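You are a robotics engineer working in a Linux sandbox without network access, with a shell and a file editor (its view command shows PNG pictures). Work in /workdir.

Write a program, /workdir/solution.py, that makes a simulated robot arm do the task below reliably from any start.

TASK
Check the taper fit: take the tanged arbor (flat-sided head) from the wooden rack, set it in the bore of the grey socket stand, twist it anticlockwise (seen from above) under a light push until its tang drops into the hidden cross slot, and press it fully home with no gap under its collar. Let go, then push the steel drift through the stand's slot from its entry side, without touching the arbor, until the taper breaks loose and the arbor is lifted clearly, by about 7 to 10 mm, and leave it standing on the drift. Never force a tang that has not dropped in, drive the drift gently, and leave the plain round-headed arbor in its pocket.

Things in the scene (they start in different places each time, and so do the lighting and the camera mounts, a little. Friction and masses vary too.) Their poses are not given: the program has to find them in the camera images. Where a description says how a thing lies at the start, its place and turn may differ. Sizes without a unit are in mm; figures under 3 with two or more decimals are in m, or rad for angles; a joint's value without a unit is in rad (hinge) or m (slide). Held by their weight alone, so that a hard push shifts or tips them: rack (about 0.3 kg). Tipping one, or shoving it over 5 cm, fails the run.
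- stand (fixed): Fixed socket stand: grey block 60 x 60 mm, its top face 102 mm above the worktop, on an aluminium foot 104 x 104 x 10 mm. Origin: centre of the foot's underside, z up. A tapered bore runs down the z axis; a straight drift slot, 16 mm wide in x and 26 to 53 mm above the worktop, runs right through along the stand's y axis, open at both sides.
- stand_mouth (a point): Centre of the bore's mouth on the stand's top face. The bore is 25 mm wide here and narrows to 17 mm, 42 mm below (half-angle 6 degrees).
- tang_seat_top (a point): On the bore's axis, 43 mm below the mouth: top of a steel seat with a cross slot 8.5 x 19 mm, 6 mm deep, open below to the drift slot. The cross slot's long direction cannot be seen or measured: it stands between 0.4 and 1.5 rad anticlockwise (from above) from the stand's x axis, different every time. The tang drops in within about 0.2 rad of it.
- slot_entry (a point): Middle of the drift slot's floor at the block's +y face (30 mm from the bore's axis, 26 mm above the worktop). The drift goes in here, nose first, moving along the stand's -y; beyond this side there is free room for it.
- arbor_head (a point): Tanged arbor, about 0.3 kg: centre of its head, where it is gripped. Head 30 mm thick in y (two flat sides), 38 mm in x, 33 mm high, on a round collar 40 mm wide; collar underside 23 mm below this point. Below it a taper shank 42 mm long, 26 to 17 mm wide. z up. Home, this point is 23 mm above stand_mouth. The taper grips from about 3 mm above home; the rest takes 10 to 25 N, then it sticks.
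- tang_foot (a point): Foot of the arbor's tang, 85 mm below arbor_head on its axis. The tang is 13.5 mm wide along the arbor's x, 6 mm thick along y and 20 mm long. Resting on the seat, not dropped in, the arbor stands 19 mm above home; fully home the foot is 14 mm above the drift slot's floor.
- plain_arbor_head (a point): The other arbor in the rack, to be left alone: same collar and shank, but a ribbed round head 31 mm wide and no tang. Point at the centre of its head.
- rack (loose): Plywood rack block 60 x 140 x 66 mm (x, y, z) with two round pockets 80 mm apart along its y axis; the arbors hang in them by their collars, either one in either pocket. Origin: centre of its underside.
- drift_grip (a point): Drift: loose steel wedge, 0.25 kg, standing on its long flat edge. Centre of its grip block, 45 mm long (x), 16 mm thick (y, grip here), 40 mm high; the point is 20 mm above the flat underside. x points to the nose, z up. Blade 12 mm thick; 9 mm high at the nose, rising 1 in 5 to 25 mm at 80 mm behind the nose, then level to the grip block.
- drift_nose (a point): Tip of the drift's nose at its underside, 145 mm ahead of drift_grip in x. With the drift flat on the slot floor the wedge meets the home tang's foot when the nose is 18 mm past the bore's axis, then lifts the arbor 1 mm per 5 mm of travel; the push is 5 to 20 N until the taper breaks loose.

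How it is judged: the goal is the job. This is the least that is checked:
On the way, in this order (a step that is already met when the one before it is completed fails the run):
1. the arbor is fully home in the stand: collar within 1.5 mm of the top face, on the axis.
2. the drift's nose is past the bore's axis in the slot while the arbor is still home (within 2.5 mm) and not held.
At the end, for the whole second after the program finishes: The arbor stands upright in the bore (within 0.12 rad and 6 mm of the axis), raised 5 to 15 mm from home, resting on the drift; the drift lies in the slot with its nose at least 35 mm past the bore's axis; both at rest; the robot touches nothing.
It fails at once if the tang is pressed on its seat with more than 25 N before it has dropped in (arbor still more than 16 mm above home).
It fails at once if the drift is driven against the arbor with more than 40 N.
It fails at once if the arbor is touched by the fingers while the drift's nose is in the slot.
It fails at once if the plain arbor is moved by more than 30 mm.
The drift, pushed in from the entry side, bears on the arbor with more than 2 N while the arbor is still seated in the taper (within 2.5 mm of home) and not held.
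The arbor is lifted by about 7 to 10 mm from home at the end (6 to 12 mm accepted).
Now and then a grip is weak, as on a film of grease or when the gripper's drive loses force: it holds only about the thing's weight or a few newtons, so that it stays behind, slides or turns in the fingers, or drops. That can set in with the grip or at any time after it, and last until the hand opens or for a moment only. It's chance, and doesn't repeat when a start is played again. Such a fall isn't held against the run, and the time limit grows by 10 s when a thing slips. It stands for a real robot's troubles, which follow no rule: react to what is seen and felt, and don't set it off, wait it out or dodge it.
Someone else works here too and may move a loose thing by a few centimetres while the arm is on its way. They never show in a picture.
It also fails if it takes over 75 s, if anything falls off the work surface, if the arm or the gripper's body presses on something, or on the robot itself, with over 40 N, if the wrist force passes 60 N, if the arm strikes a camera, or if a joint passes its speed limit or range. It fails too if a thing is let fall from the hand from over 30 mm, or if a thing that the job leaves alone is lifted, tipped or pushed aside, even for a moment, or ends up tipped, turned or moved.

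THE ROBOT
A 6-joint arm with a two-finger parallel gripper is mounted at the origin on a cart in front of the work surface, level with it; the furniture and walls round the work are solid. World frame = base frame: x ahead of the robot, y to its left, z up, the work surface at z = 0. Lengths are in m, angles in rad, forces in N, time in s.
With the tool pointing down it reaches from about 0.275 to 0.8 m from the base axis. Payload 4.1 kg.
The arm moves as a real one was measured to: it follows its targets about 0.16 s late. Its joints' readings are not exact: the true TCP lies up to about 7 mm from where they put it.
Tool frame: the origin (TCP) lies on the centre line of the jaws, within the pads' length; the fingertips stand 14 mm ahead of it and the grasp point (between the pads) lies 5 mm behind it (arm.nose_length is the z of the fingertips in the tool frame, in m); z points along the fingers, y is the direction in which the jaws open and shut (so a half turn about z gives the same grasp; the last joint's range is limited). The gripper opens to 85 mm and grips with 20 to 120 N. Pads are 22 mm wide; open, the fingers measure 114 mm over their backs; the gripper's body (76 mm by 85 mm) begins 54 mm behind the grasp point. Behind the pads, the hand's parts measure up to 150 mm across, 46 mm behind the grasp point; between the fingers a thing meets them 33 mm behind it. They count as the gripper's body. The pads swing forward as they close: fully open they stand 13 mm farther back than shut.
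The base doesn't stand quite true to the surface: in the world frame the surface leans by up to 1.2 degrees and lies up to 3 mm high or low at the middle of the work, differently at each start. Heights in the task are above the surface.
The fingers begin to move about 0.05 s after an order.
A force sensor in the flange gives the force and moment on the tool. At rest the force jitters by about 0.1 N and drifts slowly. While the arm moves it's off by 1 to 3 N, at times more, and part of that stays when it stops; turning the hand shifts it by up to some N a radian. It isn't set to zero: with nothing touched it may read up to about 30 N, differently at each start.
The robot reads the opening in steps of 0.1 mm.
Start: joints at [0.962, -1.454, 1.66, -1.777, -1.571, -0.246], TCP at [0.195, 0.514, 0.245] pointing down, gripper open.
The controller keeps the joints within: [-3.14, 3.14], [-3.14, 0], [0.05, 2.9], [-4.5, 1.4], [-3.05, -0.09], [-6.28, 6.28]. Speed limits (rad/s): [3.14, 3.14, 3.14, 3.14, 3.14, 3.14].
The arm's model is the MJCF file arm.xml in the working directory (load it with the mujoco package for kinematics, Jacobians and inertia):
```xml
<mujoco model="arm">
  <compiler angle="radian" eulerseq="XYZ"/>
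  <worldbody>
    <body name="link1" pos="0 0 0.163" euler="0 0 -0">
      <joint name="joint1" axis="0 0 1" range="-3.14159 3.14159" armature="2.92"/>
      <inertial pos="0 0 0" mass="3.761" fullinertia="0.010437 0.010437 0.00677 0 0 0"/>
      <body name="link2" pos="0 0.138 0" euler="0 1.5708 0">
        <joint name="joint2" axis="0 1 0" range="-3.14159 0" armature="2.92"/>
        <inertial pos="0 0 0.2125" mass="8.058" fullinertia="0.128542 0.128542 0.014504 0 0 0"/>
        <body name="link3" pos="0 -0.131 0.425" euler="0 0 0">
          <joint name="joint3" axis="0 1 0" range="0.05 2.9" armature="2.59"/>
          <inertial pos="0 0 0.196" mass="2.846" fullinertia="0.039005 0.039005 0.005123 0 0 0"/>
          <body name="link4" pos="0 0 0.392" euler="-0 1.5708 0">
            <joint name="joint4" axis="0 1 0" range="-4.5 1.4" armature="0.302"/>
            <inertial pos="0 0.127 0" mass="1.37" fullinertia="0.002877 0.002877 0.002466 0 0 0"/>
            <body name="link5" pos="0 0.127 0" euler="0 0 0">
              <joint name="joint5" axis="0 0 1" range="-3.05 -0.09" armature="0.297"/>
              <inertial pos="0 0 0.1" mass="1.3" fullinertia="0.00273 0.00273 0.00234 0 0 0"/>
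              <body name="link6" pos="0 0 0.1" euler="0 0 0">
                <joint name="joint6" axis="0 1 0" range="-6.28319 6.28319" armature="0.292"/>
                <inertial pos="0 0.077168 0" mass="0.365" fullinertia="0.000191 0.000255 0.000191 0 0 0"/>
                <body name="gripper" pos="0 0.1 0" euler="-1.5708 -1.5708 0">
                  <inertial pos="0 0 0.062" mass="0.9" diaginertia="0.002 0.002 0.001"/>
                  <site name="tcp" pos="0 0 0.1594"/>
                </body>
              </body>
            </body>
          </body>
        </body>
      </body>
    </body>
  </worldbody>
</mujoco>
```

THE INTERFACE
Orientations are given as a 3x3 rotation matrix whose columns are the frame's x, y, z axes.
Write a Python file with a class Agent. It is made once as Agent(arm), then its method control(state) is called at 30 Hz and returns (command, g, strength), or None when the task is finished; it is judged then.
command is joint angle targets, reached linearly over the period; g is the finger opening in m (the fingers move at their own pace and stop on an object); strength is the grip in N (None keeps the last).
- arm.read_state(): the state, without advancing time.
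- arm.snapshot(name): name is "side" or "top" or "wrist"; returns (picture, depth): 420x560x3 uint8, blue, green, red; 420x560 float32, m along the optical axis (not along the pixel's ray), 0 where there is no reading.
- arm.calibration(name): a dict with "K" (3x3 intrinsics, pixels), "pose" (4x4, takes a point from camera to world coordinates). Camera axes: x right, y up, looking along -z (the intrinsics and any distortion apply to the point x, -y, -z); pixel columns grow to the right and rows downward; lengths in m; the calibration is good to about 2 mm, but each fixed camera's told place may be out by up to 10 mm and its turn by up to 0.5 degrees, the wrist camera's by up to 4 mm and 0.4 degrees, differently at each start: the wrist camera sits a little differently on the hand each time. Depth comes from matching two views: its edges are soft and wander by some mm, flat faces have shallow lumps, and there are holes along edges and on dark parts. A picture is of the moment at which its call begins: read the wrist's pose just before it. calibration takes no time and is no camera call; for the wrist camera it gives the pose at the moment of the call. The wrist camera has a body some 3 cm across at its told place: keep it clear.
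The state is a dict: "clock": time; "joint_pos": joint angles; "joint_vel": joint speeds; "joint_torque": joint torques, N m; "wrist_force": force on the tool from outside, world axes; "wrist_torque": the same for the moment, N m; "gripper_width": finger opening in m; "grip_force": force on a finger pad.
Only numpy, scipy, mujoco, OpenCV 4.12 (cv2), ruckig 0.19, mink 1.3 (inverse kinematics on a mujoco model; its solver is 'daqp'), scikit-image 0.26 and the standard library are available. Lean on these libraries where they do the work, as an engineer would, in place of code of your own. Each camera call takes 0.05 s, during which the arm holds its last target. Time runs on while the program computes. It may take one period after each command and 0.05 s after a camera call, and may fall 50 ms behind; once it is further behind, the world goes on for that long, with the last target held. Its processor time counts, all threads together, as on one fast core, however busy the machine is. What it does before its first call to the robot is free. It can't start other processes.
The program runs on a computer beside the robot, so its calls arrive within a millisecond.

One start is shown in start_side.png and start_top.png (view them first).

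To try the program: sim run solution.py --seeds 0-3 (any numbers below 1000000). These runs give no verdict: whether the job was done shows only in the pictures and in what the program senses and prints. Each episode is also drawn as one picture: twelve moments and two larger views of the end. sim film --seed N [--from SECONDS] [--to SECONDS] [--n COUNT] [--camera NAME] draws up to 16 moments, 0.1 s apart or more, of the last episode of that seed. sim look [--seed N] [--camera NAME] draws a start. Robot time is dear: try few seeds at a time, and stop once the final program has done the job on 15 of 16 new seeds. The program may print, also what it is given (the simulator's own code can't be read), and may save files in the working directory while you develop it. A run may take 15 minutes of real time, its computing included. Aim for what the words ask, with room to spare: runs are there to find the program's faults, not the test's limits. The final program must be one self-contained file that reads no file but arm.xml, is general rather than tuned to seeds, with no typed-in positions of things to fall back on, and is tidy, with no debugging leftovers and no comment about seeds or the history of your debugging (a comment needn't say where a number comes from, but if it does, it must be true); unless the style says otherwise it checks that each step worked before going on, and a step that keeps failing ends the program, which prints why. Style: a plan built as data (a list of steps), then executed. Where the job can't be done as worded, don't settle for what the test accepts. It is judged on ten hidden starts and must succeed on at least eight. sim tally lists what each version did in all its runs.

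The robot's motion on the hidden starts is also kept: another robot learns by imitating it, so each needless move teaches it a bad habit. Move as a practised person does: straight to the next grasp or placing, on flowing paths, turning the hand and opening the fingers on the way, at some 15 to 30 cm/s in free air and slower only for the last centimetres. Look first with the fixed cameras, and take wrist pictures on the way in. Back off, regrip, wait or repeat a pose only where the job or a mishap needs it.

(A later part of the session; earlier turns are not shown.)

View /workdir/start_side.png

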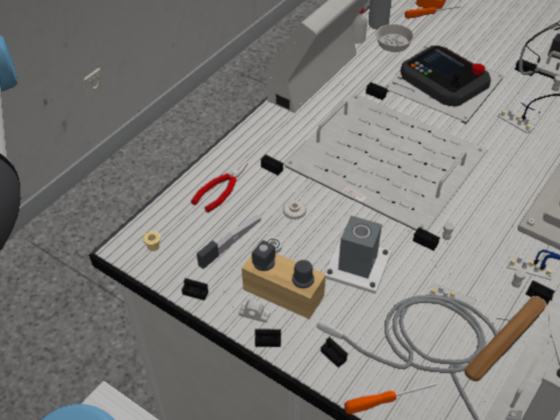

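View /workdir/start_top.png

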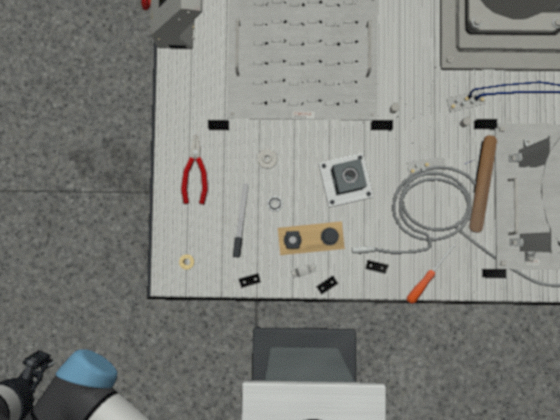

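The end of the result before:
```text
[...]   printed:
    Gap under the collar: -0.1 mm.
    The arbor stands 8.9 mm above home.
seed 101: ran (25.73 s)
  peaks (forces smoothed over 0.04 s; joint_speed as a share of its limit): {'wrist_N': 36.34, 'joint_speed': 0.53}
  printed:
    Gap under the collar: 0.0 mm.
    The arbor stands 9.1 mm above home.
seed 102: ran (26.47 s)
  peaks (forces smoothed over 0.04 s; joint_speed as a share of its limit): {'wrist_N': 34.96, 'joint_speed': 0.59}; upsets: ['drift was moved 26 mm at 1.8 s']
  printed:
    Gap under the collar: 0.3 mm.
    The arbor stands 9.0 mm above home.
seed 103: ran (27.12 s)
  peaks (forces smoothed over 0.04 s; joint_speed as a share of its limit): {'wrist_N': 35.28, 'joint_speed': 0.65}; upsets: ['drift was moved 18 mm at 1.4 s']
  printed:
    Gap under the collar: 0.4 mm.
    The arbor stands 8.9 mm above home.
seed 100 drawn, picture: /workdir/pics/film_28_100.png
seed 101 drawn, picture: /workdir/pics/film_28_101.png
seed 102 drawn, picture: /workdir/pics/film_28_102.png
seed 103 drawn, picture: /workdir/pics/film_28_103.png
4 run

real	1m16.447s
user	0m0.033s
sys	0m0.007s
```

```bash
cd /workdir && cat > dev/ends.py <<'E'
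import sys,glob,cv2,numpy as np,os
r=[]
for s in sys.argv[1:]:
    f=max(glob.glob('pics/film_*_%s.png'%s),key=os.path.getmtime);i=cv2.imread(f)
    e=np.hstack([i[675:1125,:600],cv2.resize(i[450:675,900:],(600,450))]);cv2.putText(e,s,(5,40),0,1,(0,0,255),2);r.append(cv2.resize(e,(960,360)))
cv2.imwrite('pics/ends.png',np.vstack([np.hstack(r[k:k+2]) for k in range(0,len(r),2)]))
E
python dev/ends.py 100 101 102 103
```

View /workdir/pics/ends.png

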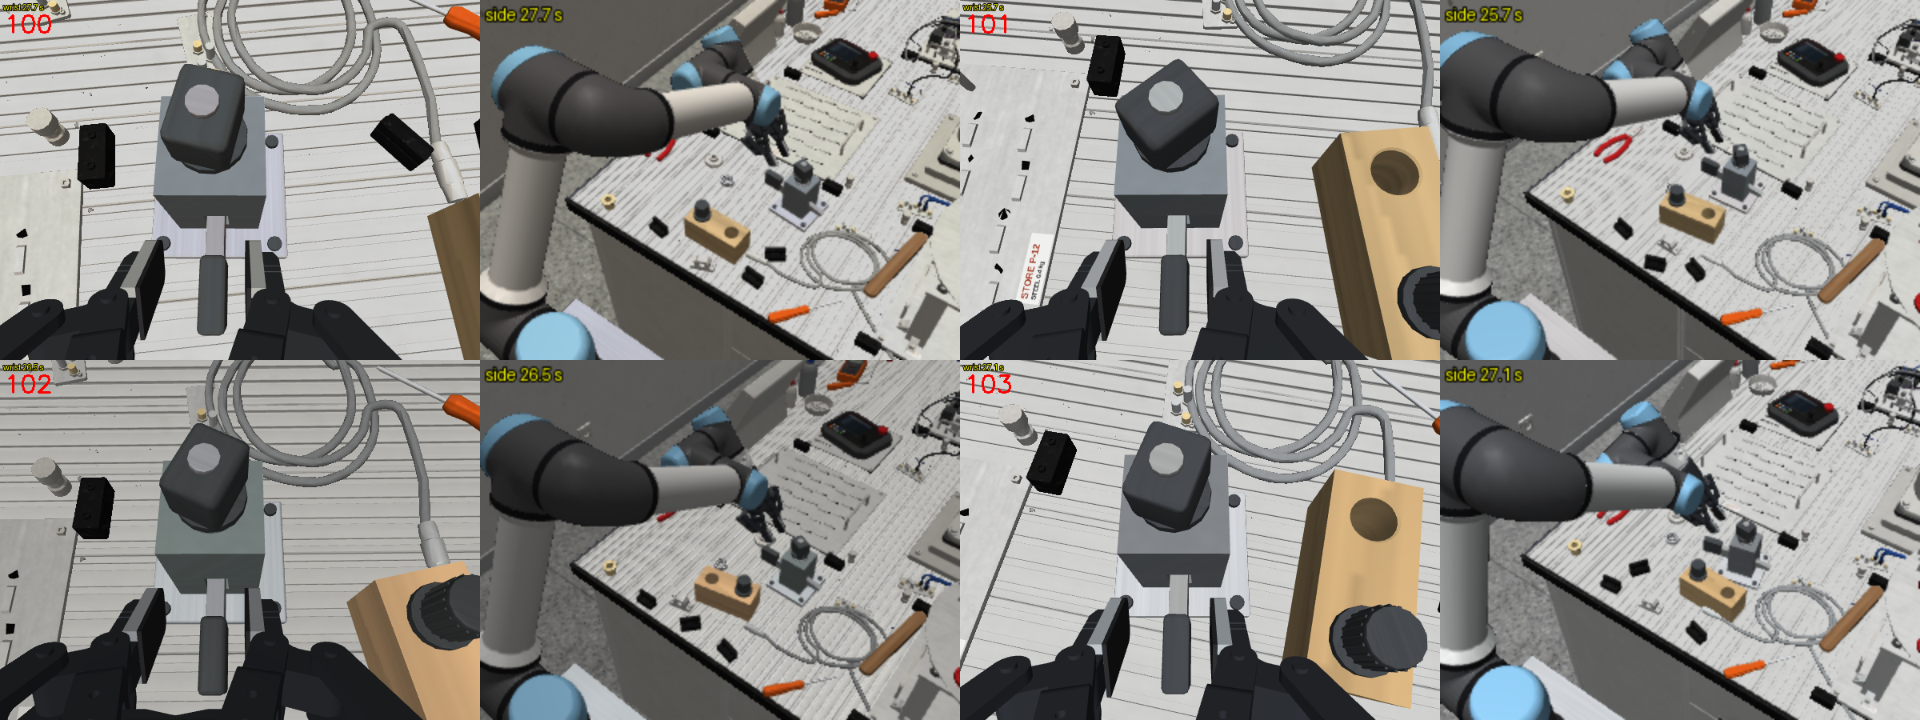

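```bash
cd /workdir && time sim run solution.py --seeds 104-107 2>&1 | tail -50; python dev/ends.py 104 105 106 107
```

View /workdir/pics/ends.png

```text
seed 104: ran (26.0 s)
  peaks (forces smoothed over 0.04 s; joint_speed as a share of its limit): {'wrist_N': 35.55, 'joint_speed': 0.57}
  printed:
    Gap under the collar: 0.3 mm.
    The arbor stands 8.7 mm above home.
seed 105: ran (25.9 s, 0.07 s of it while the program computed)
  peaks (forces smoothed over 0.04 s; joint_speed as a share of its limit): {'wrist_N': 34.27, 'joint_speed': 0.52}; upsets: ['drift was moved 29 mm at 1.9 s']
  printed:
    Gap under the collar: 0.1 mm.
    The arbor stands 8.8 mm above home.
seed 106: ran (30.12 s)
  peaks (forces smoothed over 0.04 s; joint_speed as a share of its limit): {'wrist_N': 35.26, 'joint_speed': 0.68}
  printed:
    Gap under the collar: 0.1 mm.
    19.0 s, 'carry it to the slot': the drift slipped and was gripped afresh; back to 'carry it to the slot'.
    20.5 s, 'carry it to the slot': the drift slipped and was gripped afresh; back to 'carry it to the slot'.
    The arbor stands 9.0 mm above home.
seed 107: ran (26.0 s)
  peaks (forces smoothed over 0.04 s; joint_speed as a share of its limit): {'wrist_N': 34.93, 'joint_speed': 0.55}
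  printed:
    Gap under the collar: 0.3 mm.
    The arbor stands 9.0 mm above home.
seed 104 drawn, picture: /workdir/pics/film_32_104.png
seed 105 drawn, picture: /workdir/pics/film_32_105.png
seed 106 drawn, picture: /workdir/pics/film_32_106.png
seed 107 drawn, picture: /workdir/pics/film_32_107.png
4 run

real	1m33.458s
user	0m0.046s
sys	0m0.008s
```

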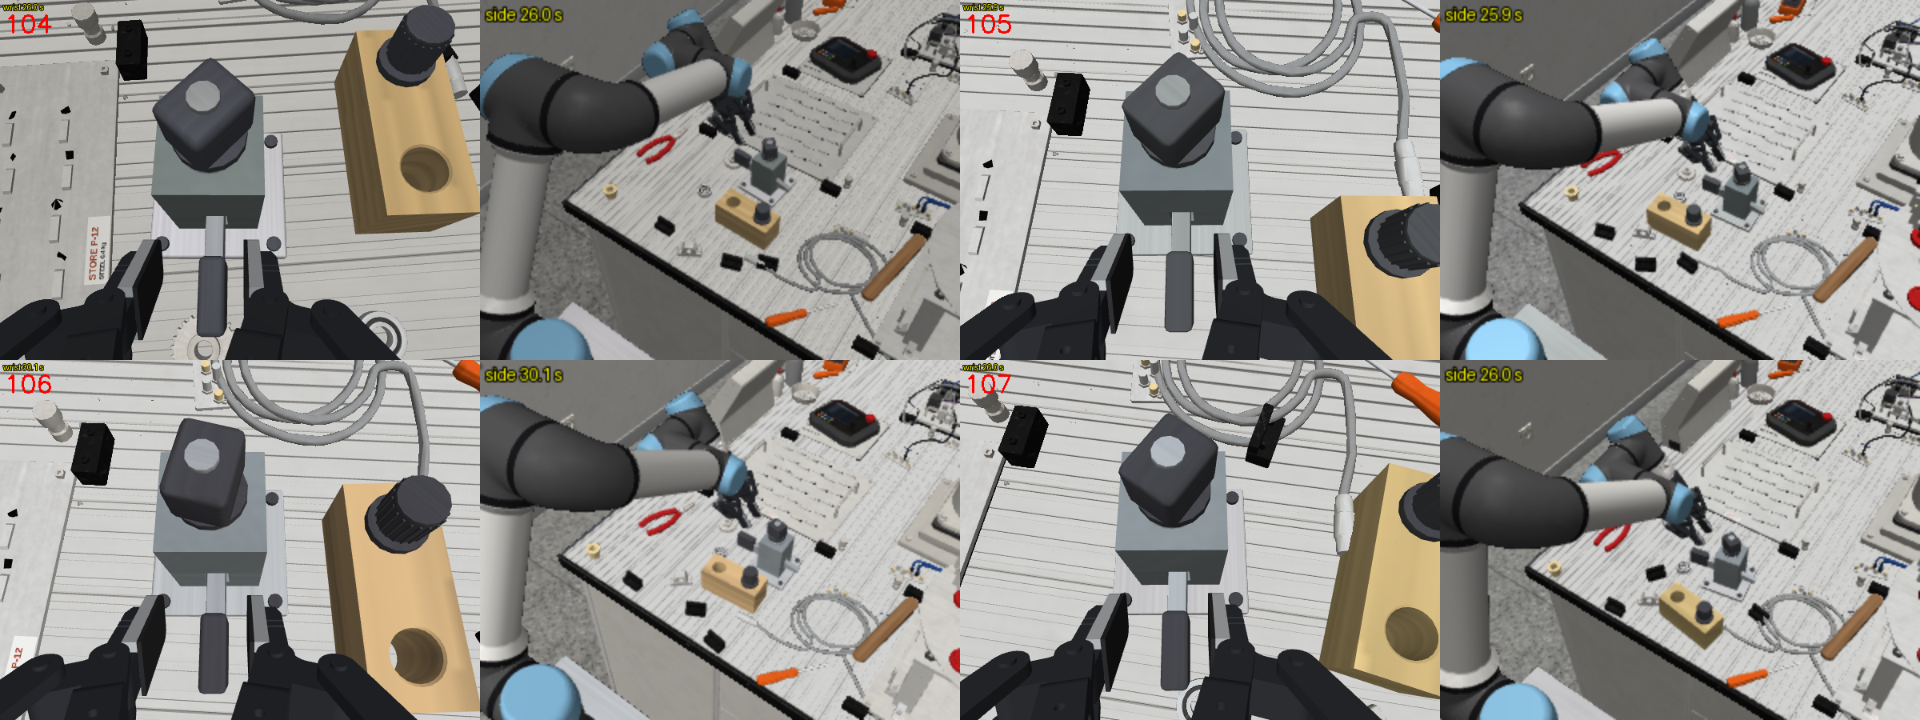

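```bash
cd /workdir && sim film --seed 106 --from 16.6 --to 22.6 --n 16 --camera wrist
```

```text
picture: /workdir/pics/part_0_106.png
```

View /workdir/pics/part_0_106.png

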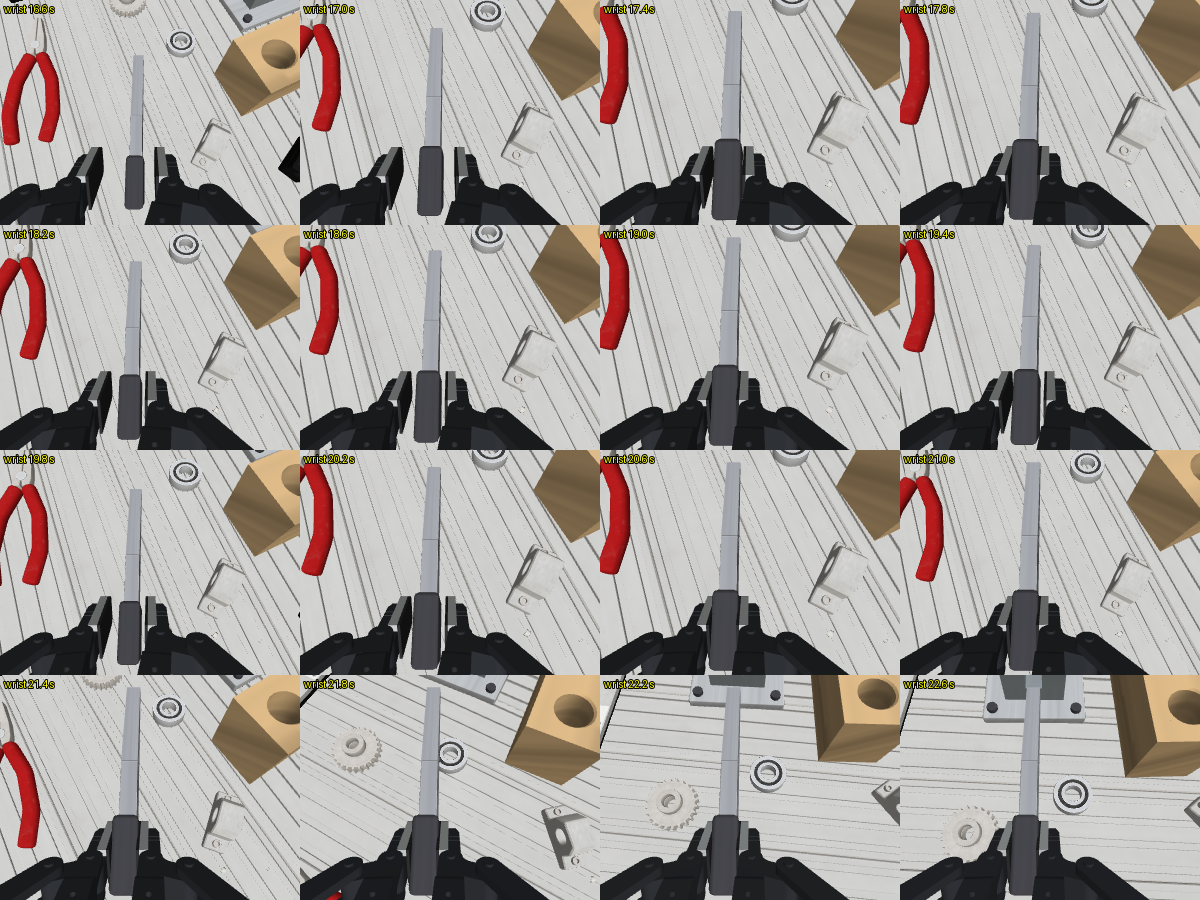

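```bash
cd /workdir && sim film --seed 106 --from 18.8 --to 20.3 --n 16 --camera wrist
```

```text
picture: /workdir/pics/part_1_106.png
```

View /workdir/pics/part_1_106.png

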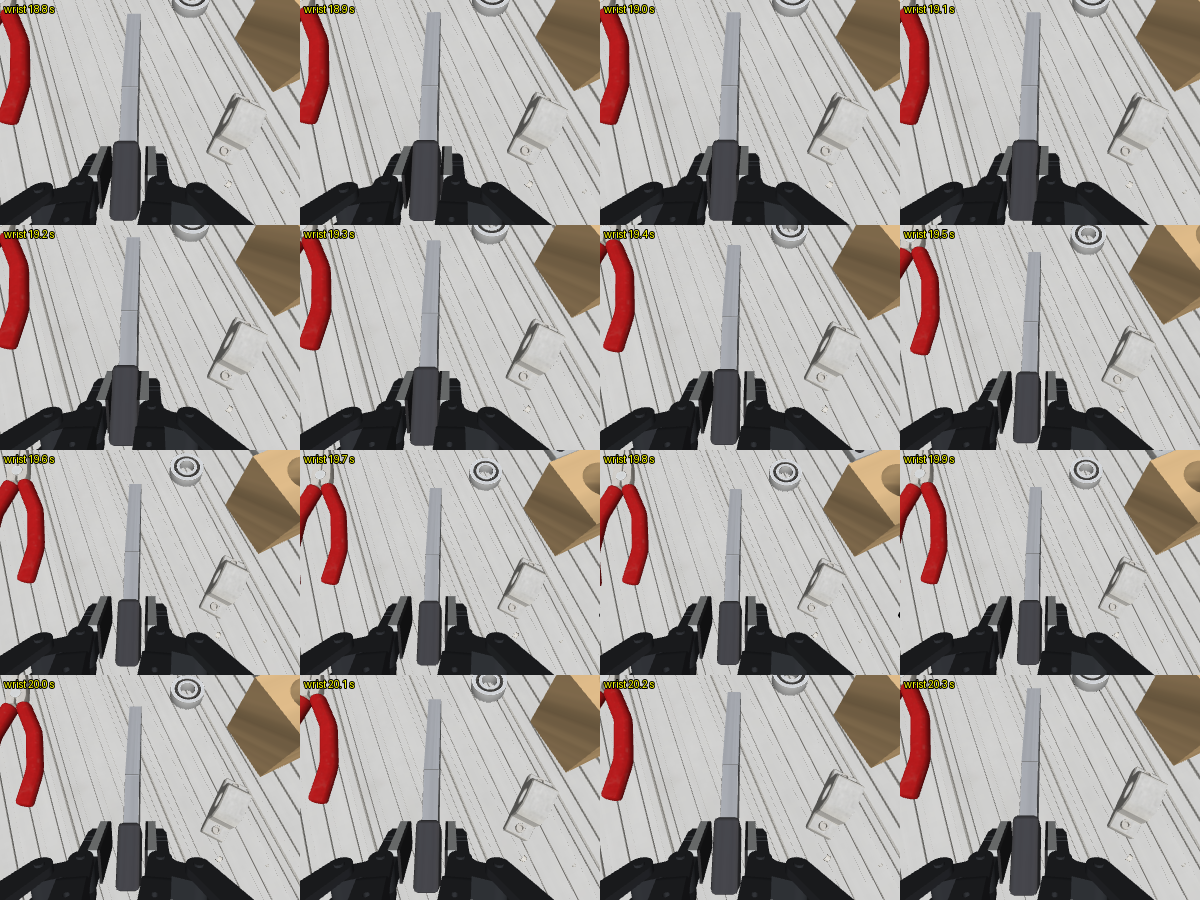

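```bash
cd /workdir && time sim run solution.py --seeds 106,108-111 2>&1 | tail -50; python dev/ends.py 108 109 110 111
```

View /workdir/pics/ends.png

```text
seed 106: ran (27.18 s)
  peaks (forces smoothed over 0.04 s; joint_speed as a share of its limit): {'wrist_N': 35.26, 'joint_speed': 0.68}
  printed:
    Gap under the collar: 0.1 mm.
    The arbor stands 8.9 mm above home.
seed 108: ran (25.82 s)
  peaks (forces smoothed over 0.04 s; joint_speed as a share of its limit): {'wrist_N': 35.23, 'joint_speed': 0.54}; upsets: ['drift was moved 27 mm at 1.7 s']
  printed:
    Gap under the collar: 0.4 mm.
    The arbor stands 9.3 mm above home.
seed 109: ran (26.53 s)
  peaks (forces smoothed over 0.04 s; joint_speed as a share of its limit): {'wrist_N': 33.82, 'joint_speed': 0.58}
  printed:
    Gap under the collar: 0.1 mm.
    The arbor stands 9.7 mm above home.
seed 110: ran (26.5 s)
  peaks (forces smoothed over 0.04 s; joint_speed as a share of its limit): {'wrist_N': 41.25, 'joint_speed': 0.58}
  printed:
    8.3 s, 'twist until the tang drops': the grip on the arbor gave way; back to 'grip the arbor'.
    Gap under the collar: 0.4 mm.
    The arbor stands 8.6 mm above home.
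seed 111: ran (26.42 s)
  peaks (forces smoothed over 0.04 s; joint_speed as a share of its limit): {'wrist_N': 34.84, 'joint_speed': 0.56}
  printed:
    Gap under the collar: 0.5 mm.
    The arbor stands 8.8 mm above home.
seed 106 drawn, picture: /workdir/pics/film_37_106.png
seed 108 drawn, picture: /workdir/pics/film_37_108.png
seed 109 drawn, picture: /workdir/pics/film_37_109.png
seed 110 drawn, picture: /workdir/pics/film_37_110.png
seed 111 drawn, picture: /workdir/pics/film_37_111.png
5 run

real	2m12.030s
user	0m0.040s
sys	0m0.012s
```

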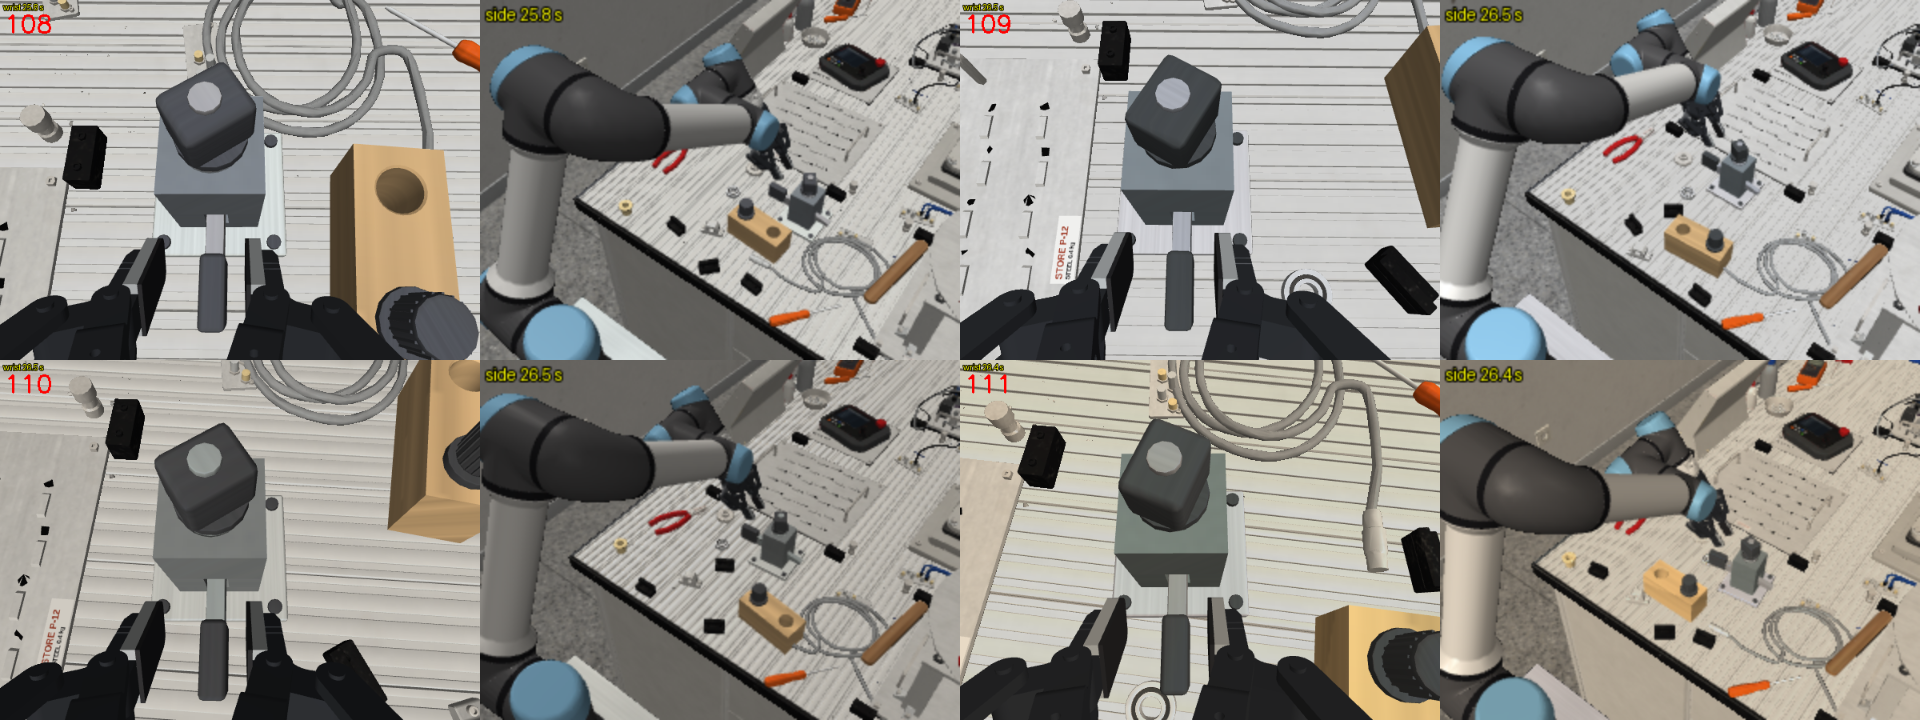

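```bash
cd /workdir && python - <<'E'
import pickle,numpy as np
sh,log,im,dp=pickle.load(open('data/r_135792.pkl','rb'))
f0=np.mean([l['F'] for l in log if 8.2<l['t']<8.5],0)
for l in log:
    if 6.8<l['t']<14 and (int(l['t']*30)%4==0 or 8.9<l['t']<9.8): print('%.2f %-20s z %.1f'%(l['t'],l['w'][:20],l['act'][2]*1e3),np.round(l['F']-f0,1),'zero %.1f g %.1f'%((l['zero']-f0)[2],l['g']*1e3))
E
sim film --seed 110 --from 6.8 --to 12.8 --n 16 --camera wrist
```

```text
6.82 set_on_seat/until    z 163.0 [ 0.6  0.4 -4.4] zero -3.9 g 28.8
7.07 set_on_seat/until    z 150.7 [-0.2 -0.7 -3.6] zero -3.9 g 28.8
7.20 set_on_seat/until    z 149.3 [ 0.7 -0.7 -3.3] zero -3.9 g 28.8
7.23 set_on_seat/until    z 148.7 [ 0.7 -0.4 -3.3] zero -3.9 g 28.8
7.48 set_on_seat          z 145.4 [ 0.2 -0.5 -3.5] zero -3.9 g 28.8
7.62 set_on_seat          z 144.8 [ 0.3 -0.3 -4. ] zero -3.9 g 28.8
7.75 set_on_seat          z 144.3 [-0.   0.2 -0.5] zero -3.9 g 28.8
7.88 twist                z 144.2 [0.2 0.4 3.3] zero -3.9 g 28.8
8.02 twist                z 144.1 [-0.3  0.3  3.8] zero -3.9 g 28.8
8.15 twist                z 144.1 [ 0.5 -0.9  0.2] zero -3.9 g 29.6
8.28 twist/leave_arbor/le z 143.8 [ 0.  -0.   0.2] zero -3.9 g 35.9
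8.67 grip_arbor/approach/ z 145.4 [ 0.6 -1.1 -1.4] zero -3.9 g 58.0
8.80 grip_arbor/approach/ z 154.2 [ 0.8 -0.6 -0.8] zero -3.9 g 58.0
8.83 grip_arbor/take/unti z 157.6 [-0.1 -0.7 -1.6] zero -1.4 g 58.0
8.92 grip_arbor/take/unti z 166.2 [-0.  -0.3 -0.1] zero -1.4 g 58.0
8.95 grip_arbor/take/unti z 169.0 [ 0.8 -0.3 -0.2] zero -1.4 g 58.0
8.98 grip_arbor/take/unti z 171.4 [ 0.8 -0.3 -1.7] zero -1.4 g 58.0
9.02 grip_arbor/take/unti z 173.9 [ 0.6 -0.5 -1.1] zero -1.4 g 58.0
9.05 grip_arbor/take/unti z 176.3 [-0.9 -0.6 -0. ] zero -1.4 g 58.0
9.08 grip_arbor/take/unti z 178.4 [ 0.2 -0.7  0.6] zero -1.4 g 58.0
9.12 grip_arbor/take/unti z 180.1 [ 0.5 -0.9  1. ] zero -1.4 g 58.0
9.15 grip_arbor/take/unti z 181.1 [0.5 0.3 0.9] zero -1.4 g 58.0
9.18 grip_arbor/take/unti z 181.5 [-0.3  0.2  0.7] zero -1.4 g 58.0
9.22 grip_arbor/take/unti z 181.0 [0.5 0.1 1.2] zero -1.4 g 58.0
9.25 grip_arbor/take/unti z 179.8 [ 0.4 -0.6  0.3] zero -1.4 g 58.0
9.28 grip_arbor/take/unti z 177.9 [ 0.4 -1.1 -0.8] zero -1.4 g 58.0
9.32 grip_arbor/take/unti z 175.4 [ 0.1 -0.3  0. ] zero -1.4 g 58.0
9.35 grip_arbor/take/unti z 172.4 [-0.2 -0.4  0.8] zero -1.4 g 58.0
9.38 grip_arbor/take/unti z 169.1 [ 0.  -0.3  0.2] zero -1.4 g 58.0
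9.42 grip_arbor/take/unti z 165.5 [-0.2  0.2 -0.3] zero -1.4 g 58.0
9.45 grip_arbor/take/unti z 161.9 [ 0.8 -0.8  0.3] zero -1.4 g 58.0
9.48 grip_arbor/take/unti z 158.4 [ 0.8 -0.2  0.1] zero -1.4 g 58.0
9.52 grip_arbor/take/unti z 155.1 [ 1.  -0.9 -0.5] zero -1.4 g 58.0
9.55 grip_arbor/take/unti z 152.2 [ 0.9 -0.4 -0.2] zero -1.4 g 58.0
9.58 grip_arbor/take/unti z 149.8 [ 0.6 -1.2 -0.5] zero -1.4 g 58.0
9.62 grip_arbor/take/unti z 148.0 [ 0.3 -1.2 -0.8] zero -1.4 g 58.0
9.65 grip_arbor/take/unti z 146.7 [ 1.2 -0.9 -0.4] zero -1.4 g 58.0
9.68 grip_arbor/take/unti z 145.8 [ 0.9 -0.4 -0.4] zero -1.4 g 58.0
9.72 grip_arbor/take/unti z 145.2 [ 0.5 -0.5 -0.8] zero -1.4 g 56.6
9.75 grip_arbor/take/unti z 144.8 [ 0.6 -0.6 -0.7] zero -1.4 g 52.1
9.78 grip_arbor/take/unti z 144.5 [ 0.6 -0.9 -0.9] zero -1.4 g 47.3
9.88 grip_arbor/take/unti z 144.2 [ 0.6 -1.  -0.4] zero -1.4 g 32.2
10.27 set_on_seat          z 144.1 [ 1.7 -0.1  4.2] zero 0.3 g 28.7
10.40 twist                z 144.1 [1.8 0.2 5.2] zero 0.3 g 28.7
10.43 twist                z 144.1 [ 1.4 -0.3  5.2] zero 0.3 g 28.7
10.67 twist                z 144.0 [ 0.3 -0.6  6.5] zero 0.3 g 28.7
10.80 twist                z 144.0 [ 0.4 -1.3  6.6] zero 0.3 g 28.7
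10.83 twist                z 144.0 [ 0.5 -1.1  6.4] zero 0.3 g 28.7
11.07 twist                z 144.0 [ 0.2 -0.5  6.9] zero 0.3 g 28.7
11.20 twist                z 143.9 [-0.1 -1.2  6.1] zero 0.3 g 28.7
11.23 twist                z 143.9 [-0.6 -1.1  6.5] zero 0.3 g 28.7
11.47 twist                z 143.8 [ 0.1 -1.7  5.6] zero 0.3 g 28.7
11.62 twist                z 143.5 [-0.3 -1.5  3.9] zero 0.3 g 28.7
11.75 twist                z 143.3 [ 0.8 -1.8  1.9] zero 0.3 g 28.7
11.88 twist                z 142.8 [ 0.8 -3.4 -2.7] zero 0.3 g 28.7
12.02 twist                z 142.2 [ 1.8 -3.5 -2.7] zero 0.3 g 28.7
12.15 twist                z 141.5 [ 1.6 -3.5 -3.1] zero 0.3 g 28.7
12.27 press_home/until     z 141.2 [ 1.8 -2.9 -3.3] zero 0.3 g 28.7
12.40 press_home/until     z 140.6 [ 1.5 -2.6 -2.2] zero 0.3 g 28.7
12.43 press_home/until     z 140.2 [ 0.8 -2.8 -2.4] zero 0.3 g 28.7
12.67 press_home/until     z 135.4 [ 0.9 -2.3 -1.5] zero 0.3 g 28.7
12.80 press_home/until     z 132.1 [ 0.7 -3.6 -2. ] zero 0.3 g 28.7
12.83 press_home/until     z 131.2 [ 1.6 -2.7 -2.2] zero 0.3 g 28.7
13.07 press_home/until     z 128.1 [ 1.9 -1.2 -0.6] zero 0.3 g 28.7
13.20 press_home/until     z 127.2 [2.1 0.  1.4] zero 0.3 g 28.7
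13.23 press_home/until     z 127.0 [1.5 0.3 2.4] zero 0.3 g 28.7
13.47 press_home/until     z 126.0 [-3.8  2.1 14.1] zero 0.3 g 28.7
13.60 press_home/until     z 125.7 [-7.3  3.1 20.3] zero 0.3 g 28.7
13.63 press_home/until     z 125.7 [-7.7  3.2 21.6] zero 0.3 g 28.7
13.87 press_home/until     z 125.4 [-9.6  3.6 27.8] zero 0.3 g 28.7
picture: /workdir/pics/part_2_110.png
```

View /workdir/pics/part_2_110.png

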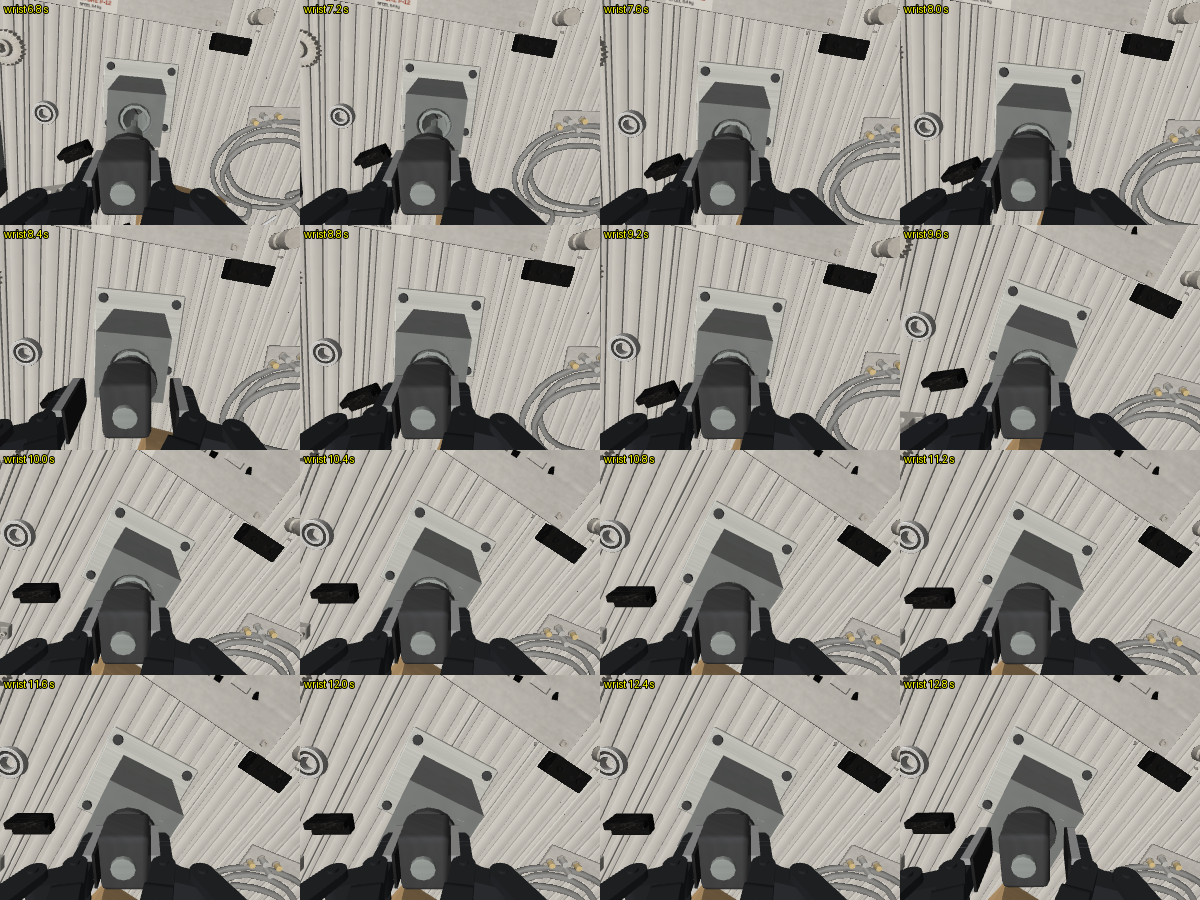

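```bash
cd /workdir && time sim run solution.py --seeds 112-115 2>&1 | tail -50; python dev/ends.py 112 113 114 115; sim tally | tail -3
```

View /workdir/pics/ends.png

```text
seed 112: ran (25.6 s)
  peaks (forces smoothed over 0.04 s; joint_speed as a share of its limit): {'wrist_N': 35.46, 'joint_speed': 0.54}
  printed:
    Gap under the collar: -0.2 mm.
    The arbor stands 8.7 mm above home.
seed 113: ran (26.2 s)
  peaks (forces smoothed over 0.04 s; joint_speed as a share of its limit): {'wrist_N': 34.65, 'joint_speed': 0.52}
  printed:
    Gap under the collar: 0.5 mm.
    The arbor stands 8.8 mm above home.
seed 114: ran (26.23 s)
  peaks (forces smoothed over 0.04 s; joint_speed as a share of its limit): {'wrist_N': 35.45, 'joint_speed': 0.59}
  printed:
    Gap under the collar: 0.2 mm.
    The arbor stands 9.1 mm above home.
seed 115: ran (24.65 s)
  peaks (forces smoothed over 0.04 s; joint_speed as a share of its limit): {'wrist_N': 35.52, 'joint_speed': 0.6}
  printed:
    Gap under the collar: 0.4 mm.
    The arbor stands 8.7 mm above home.
seed 112 drawn, picture: /workdir/pics/film_41_112.png
seed 113 drawn, picture: /workdir/pics/film_41_113.png
seed 114 drawn, picture: /workdir/pics/film_41_114.png
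seed 115 drawn, picture: /workdir/pics/film_41_115.png
4 run
version 7, dev/run.py: 3 runs, on seeds 1-2,6; peak wrist force 34 N, highest fall 23 mm, largest shift of a thing to be left alone 0 mm
version 8, dev/run.py: 3 runs, on seeds 1,6-7; peak wrist force 36 N, highest fall 8 mm, largest shift of a thing to be left alone 0 mm
version 9, solution.py as it stands: 17 runs, on seeds 100-115; peak wrist force 41 N, highest fall 0 mm, largest shift of a thing to be left alone 0 mm

real	1m18.983s
user	0m0.045s
sys	0m0.009s
```

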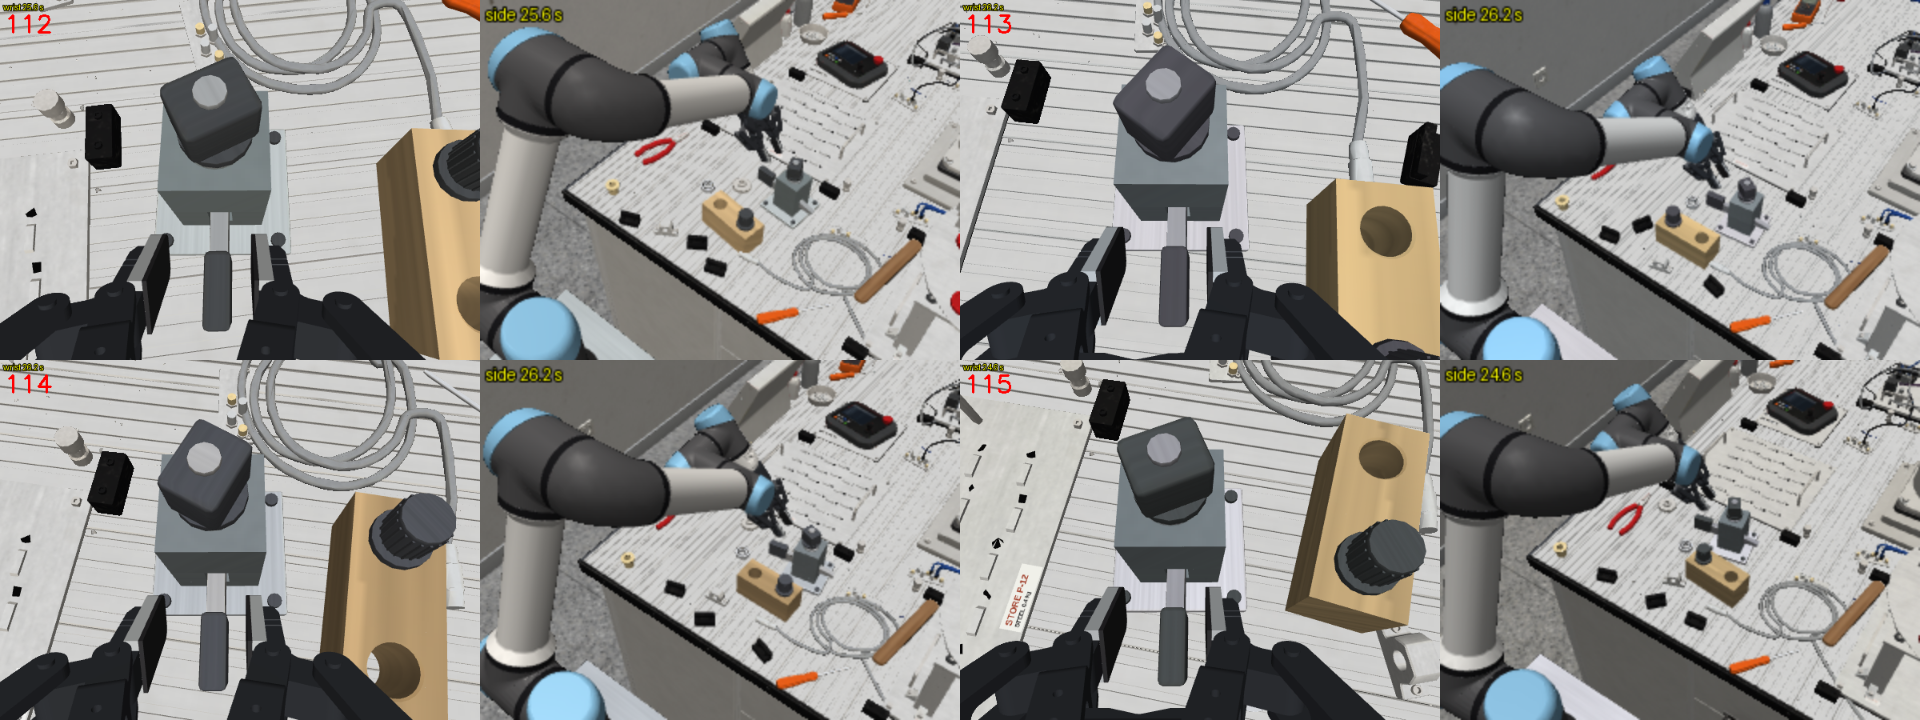

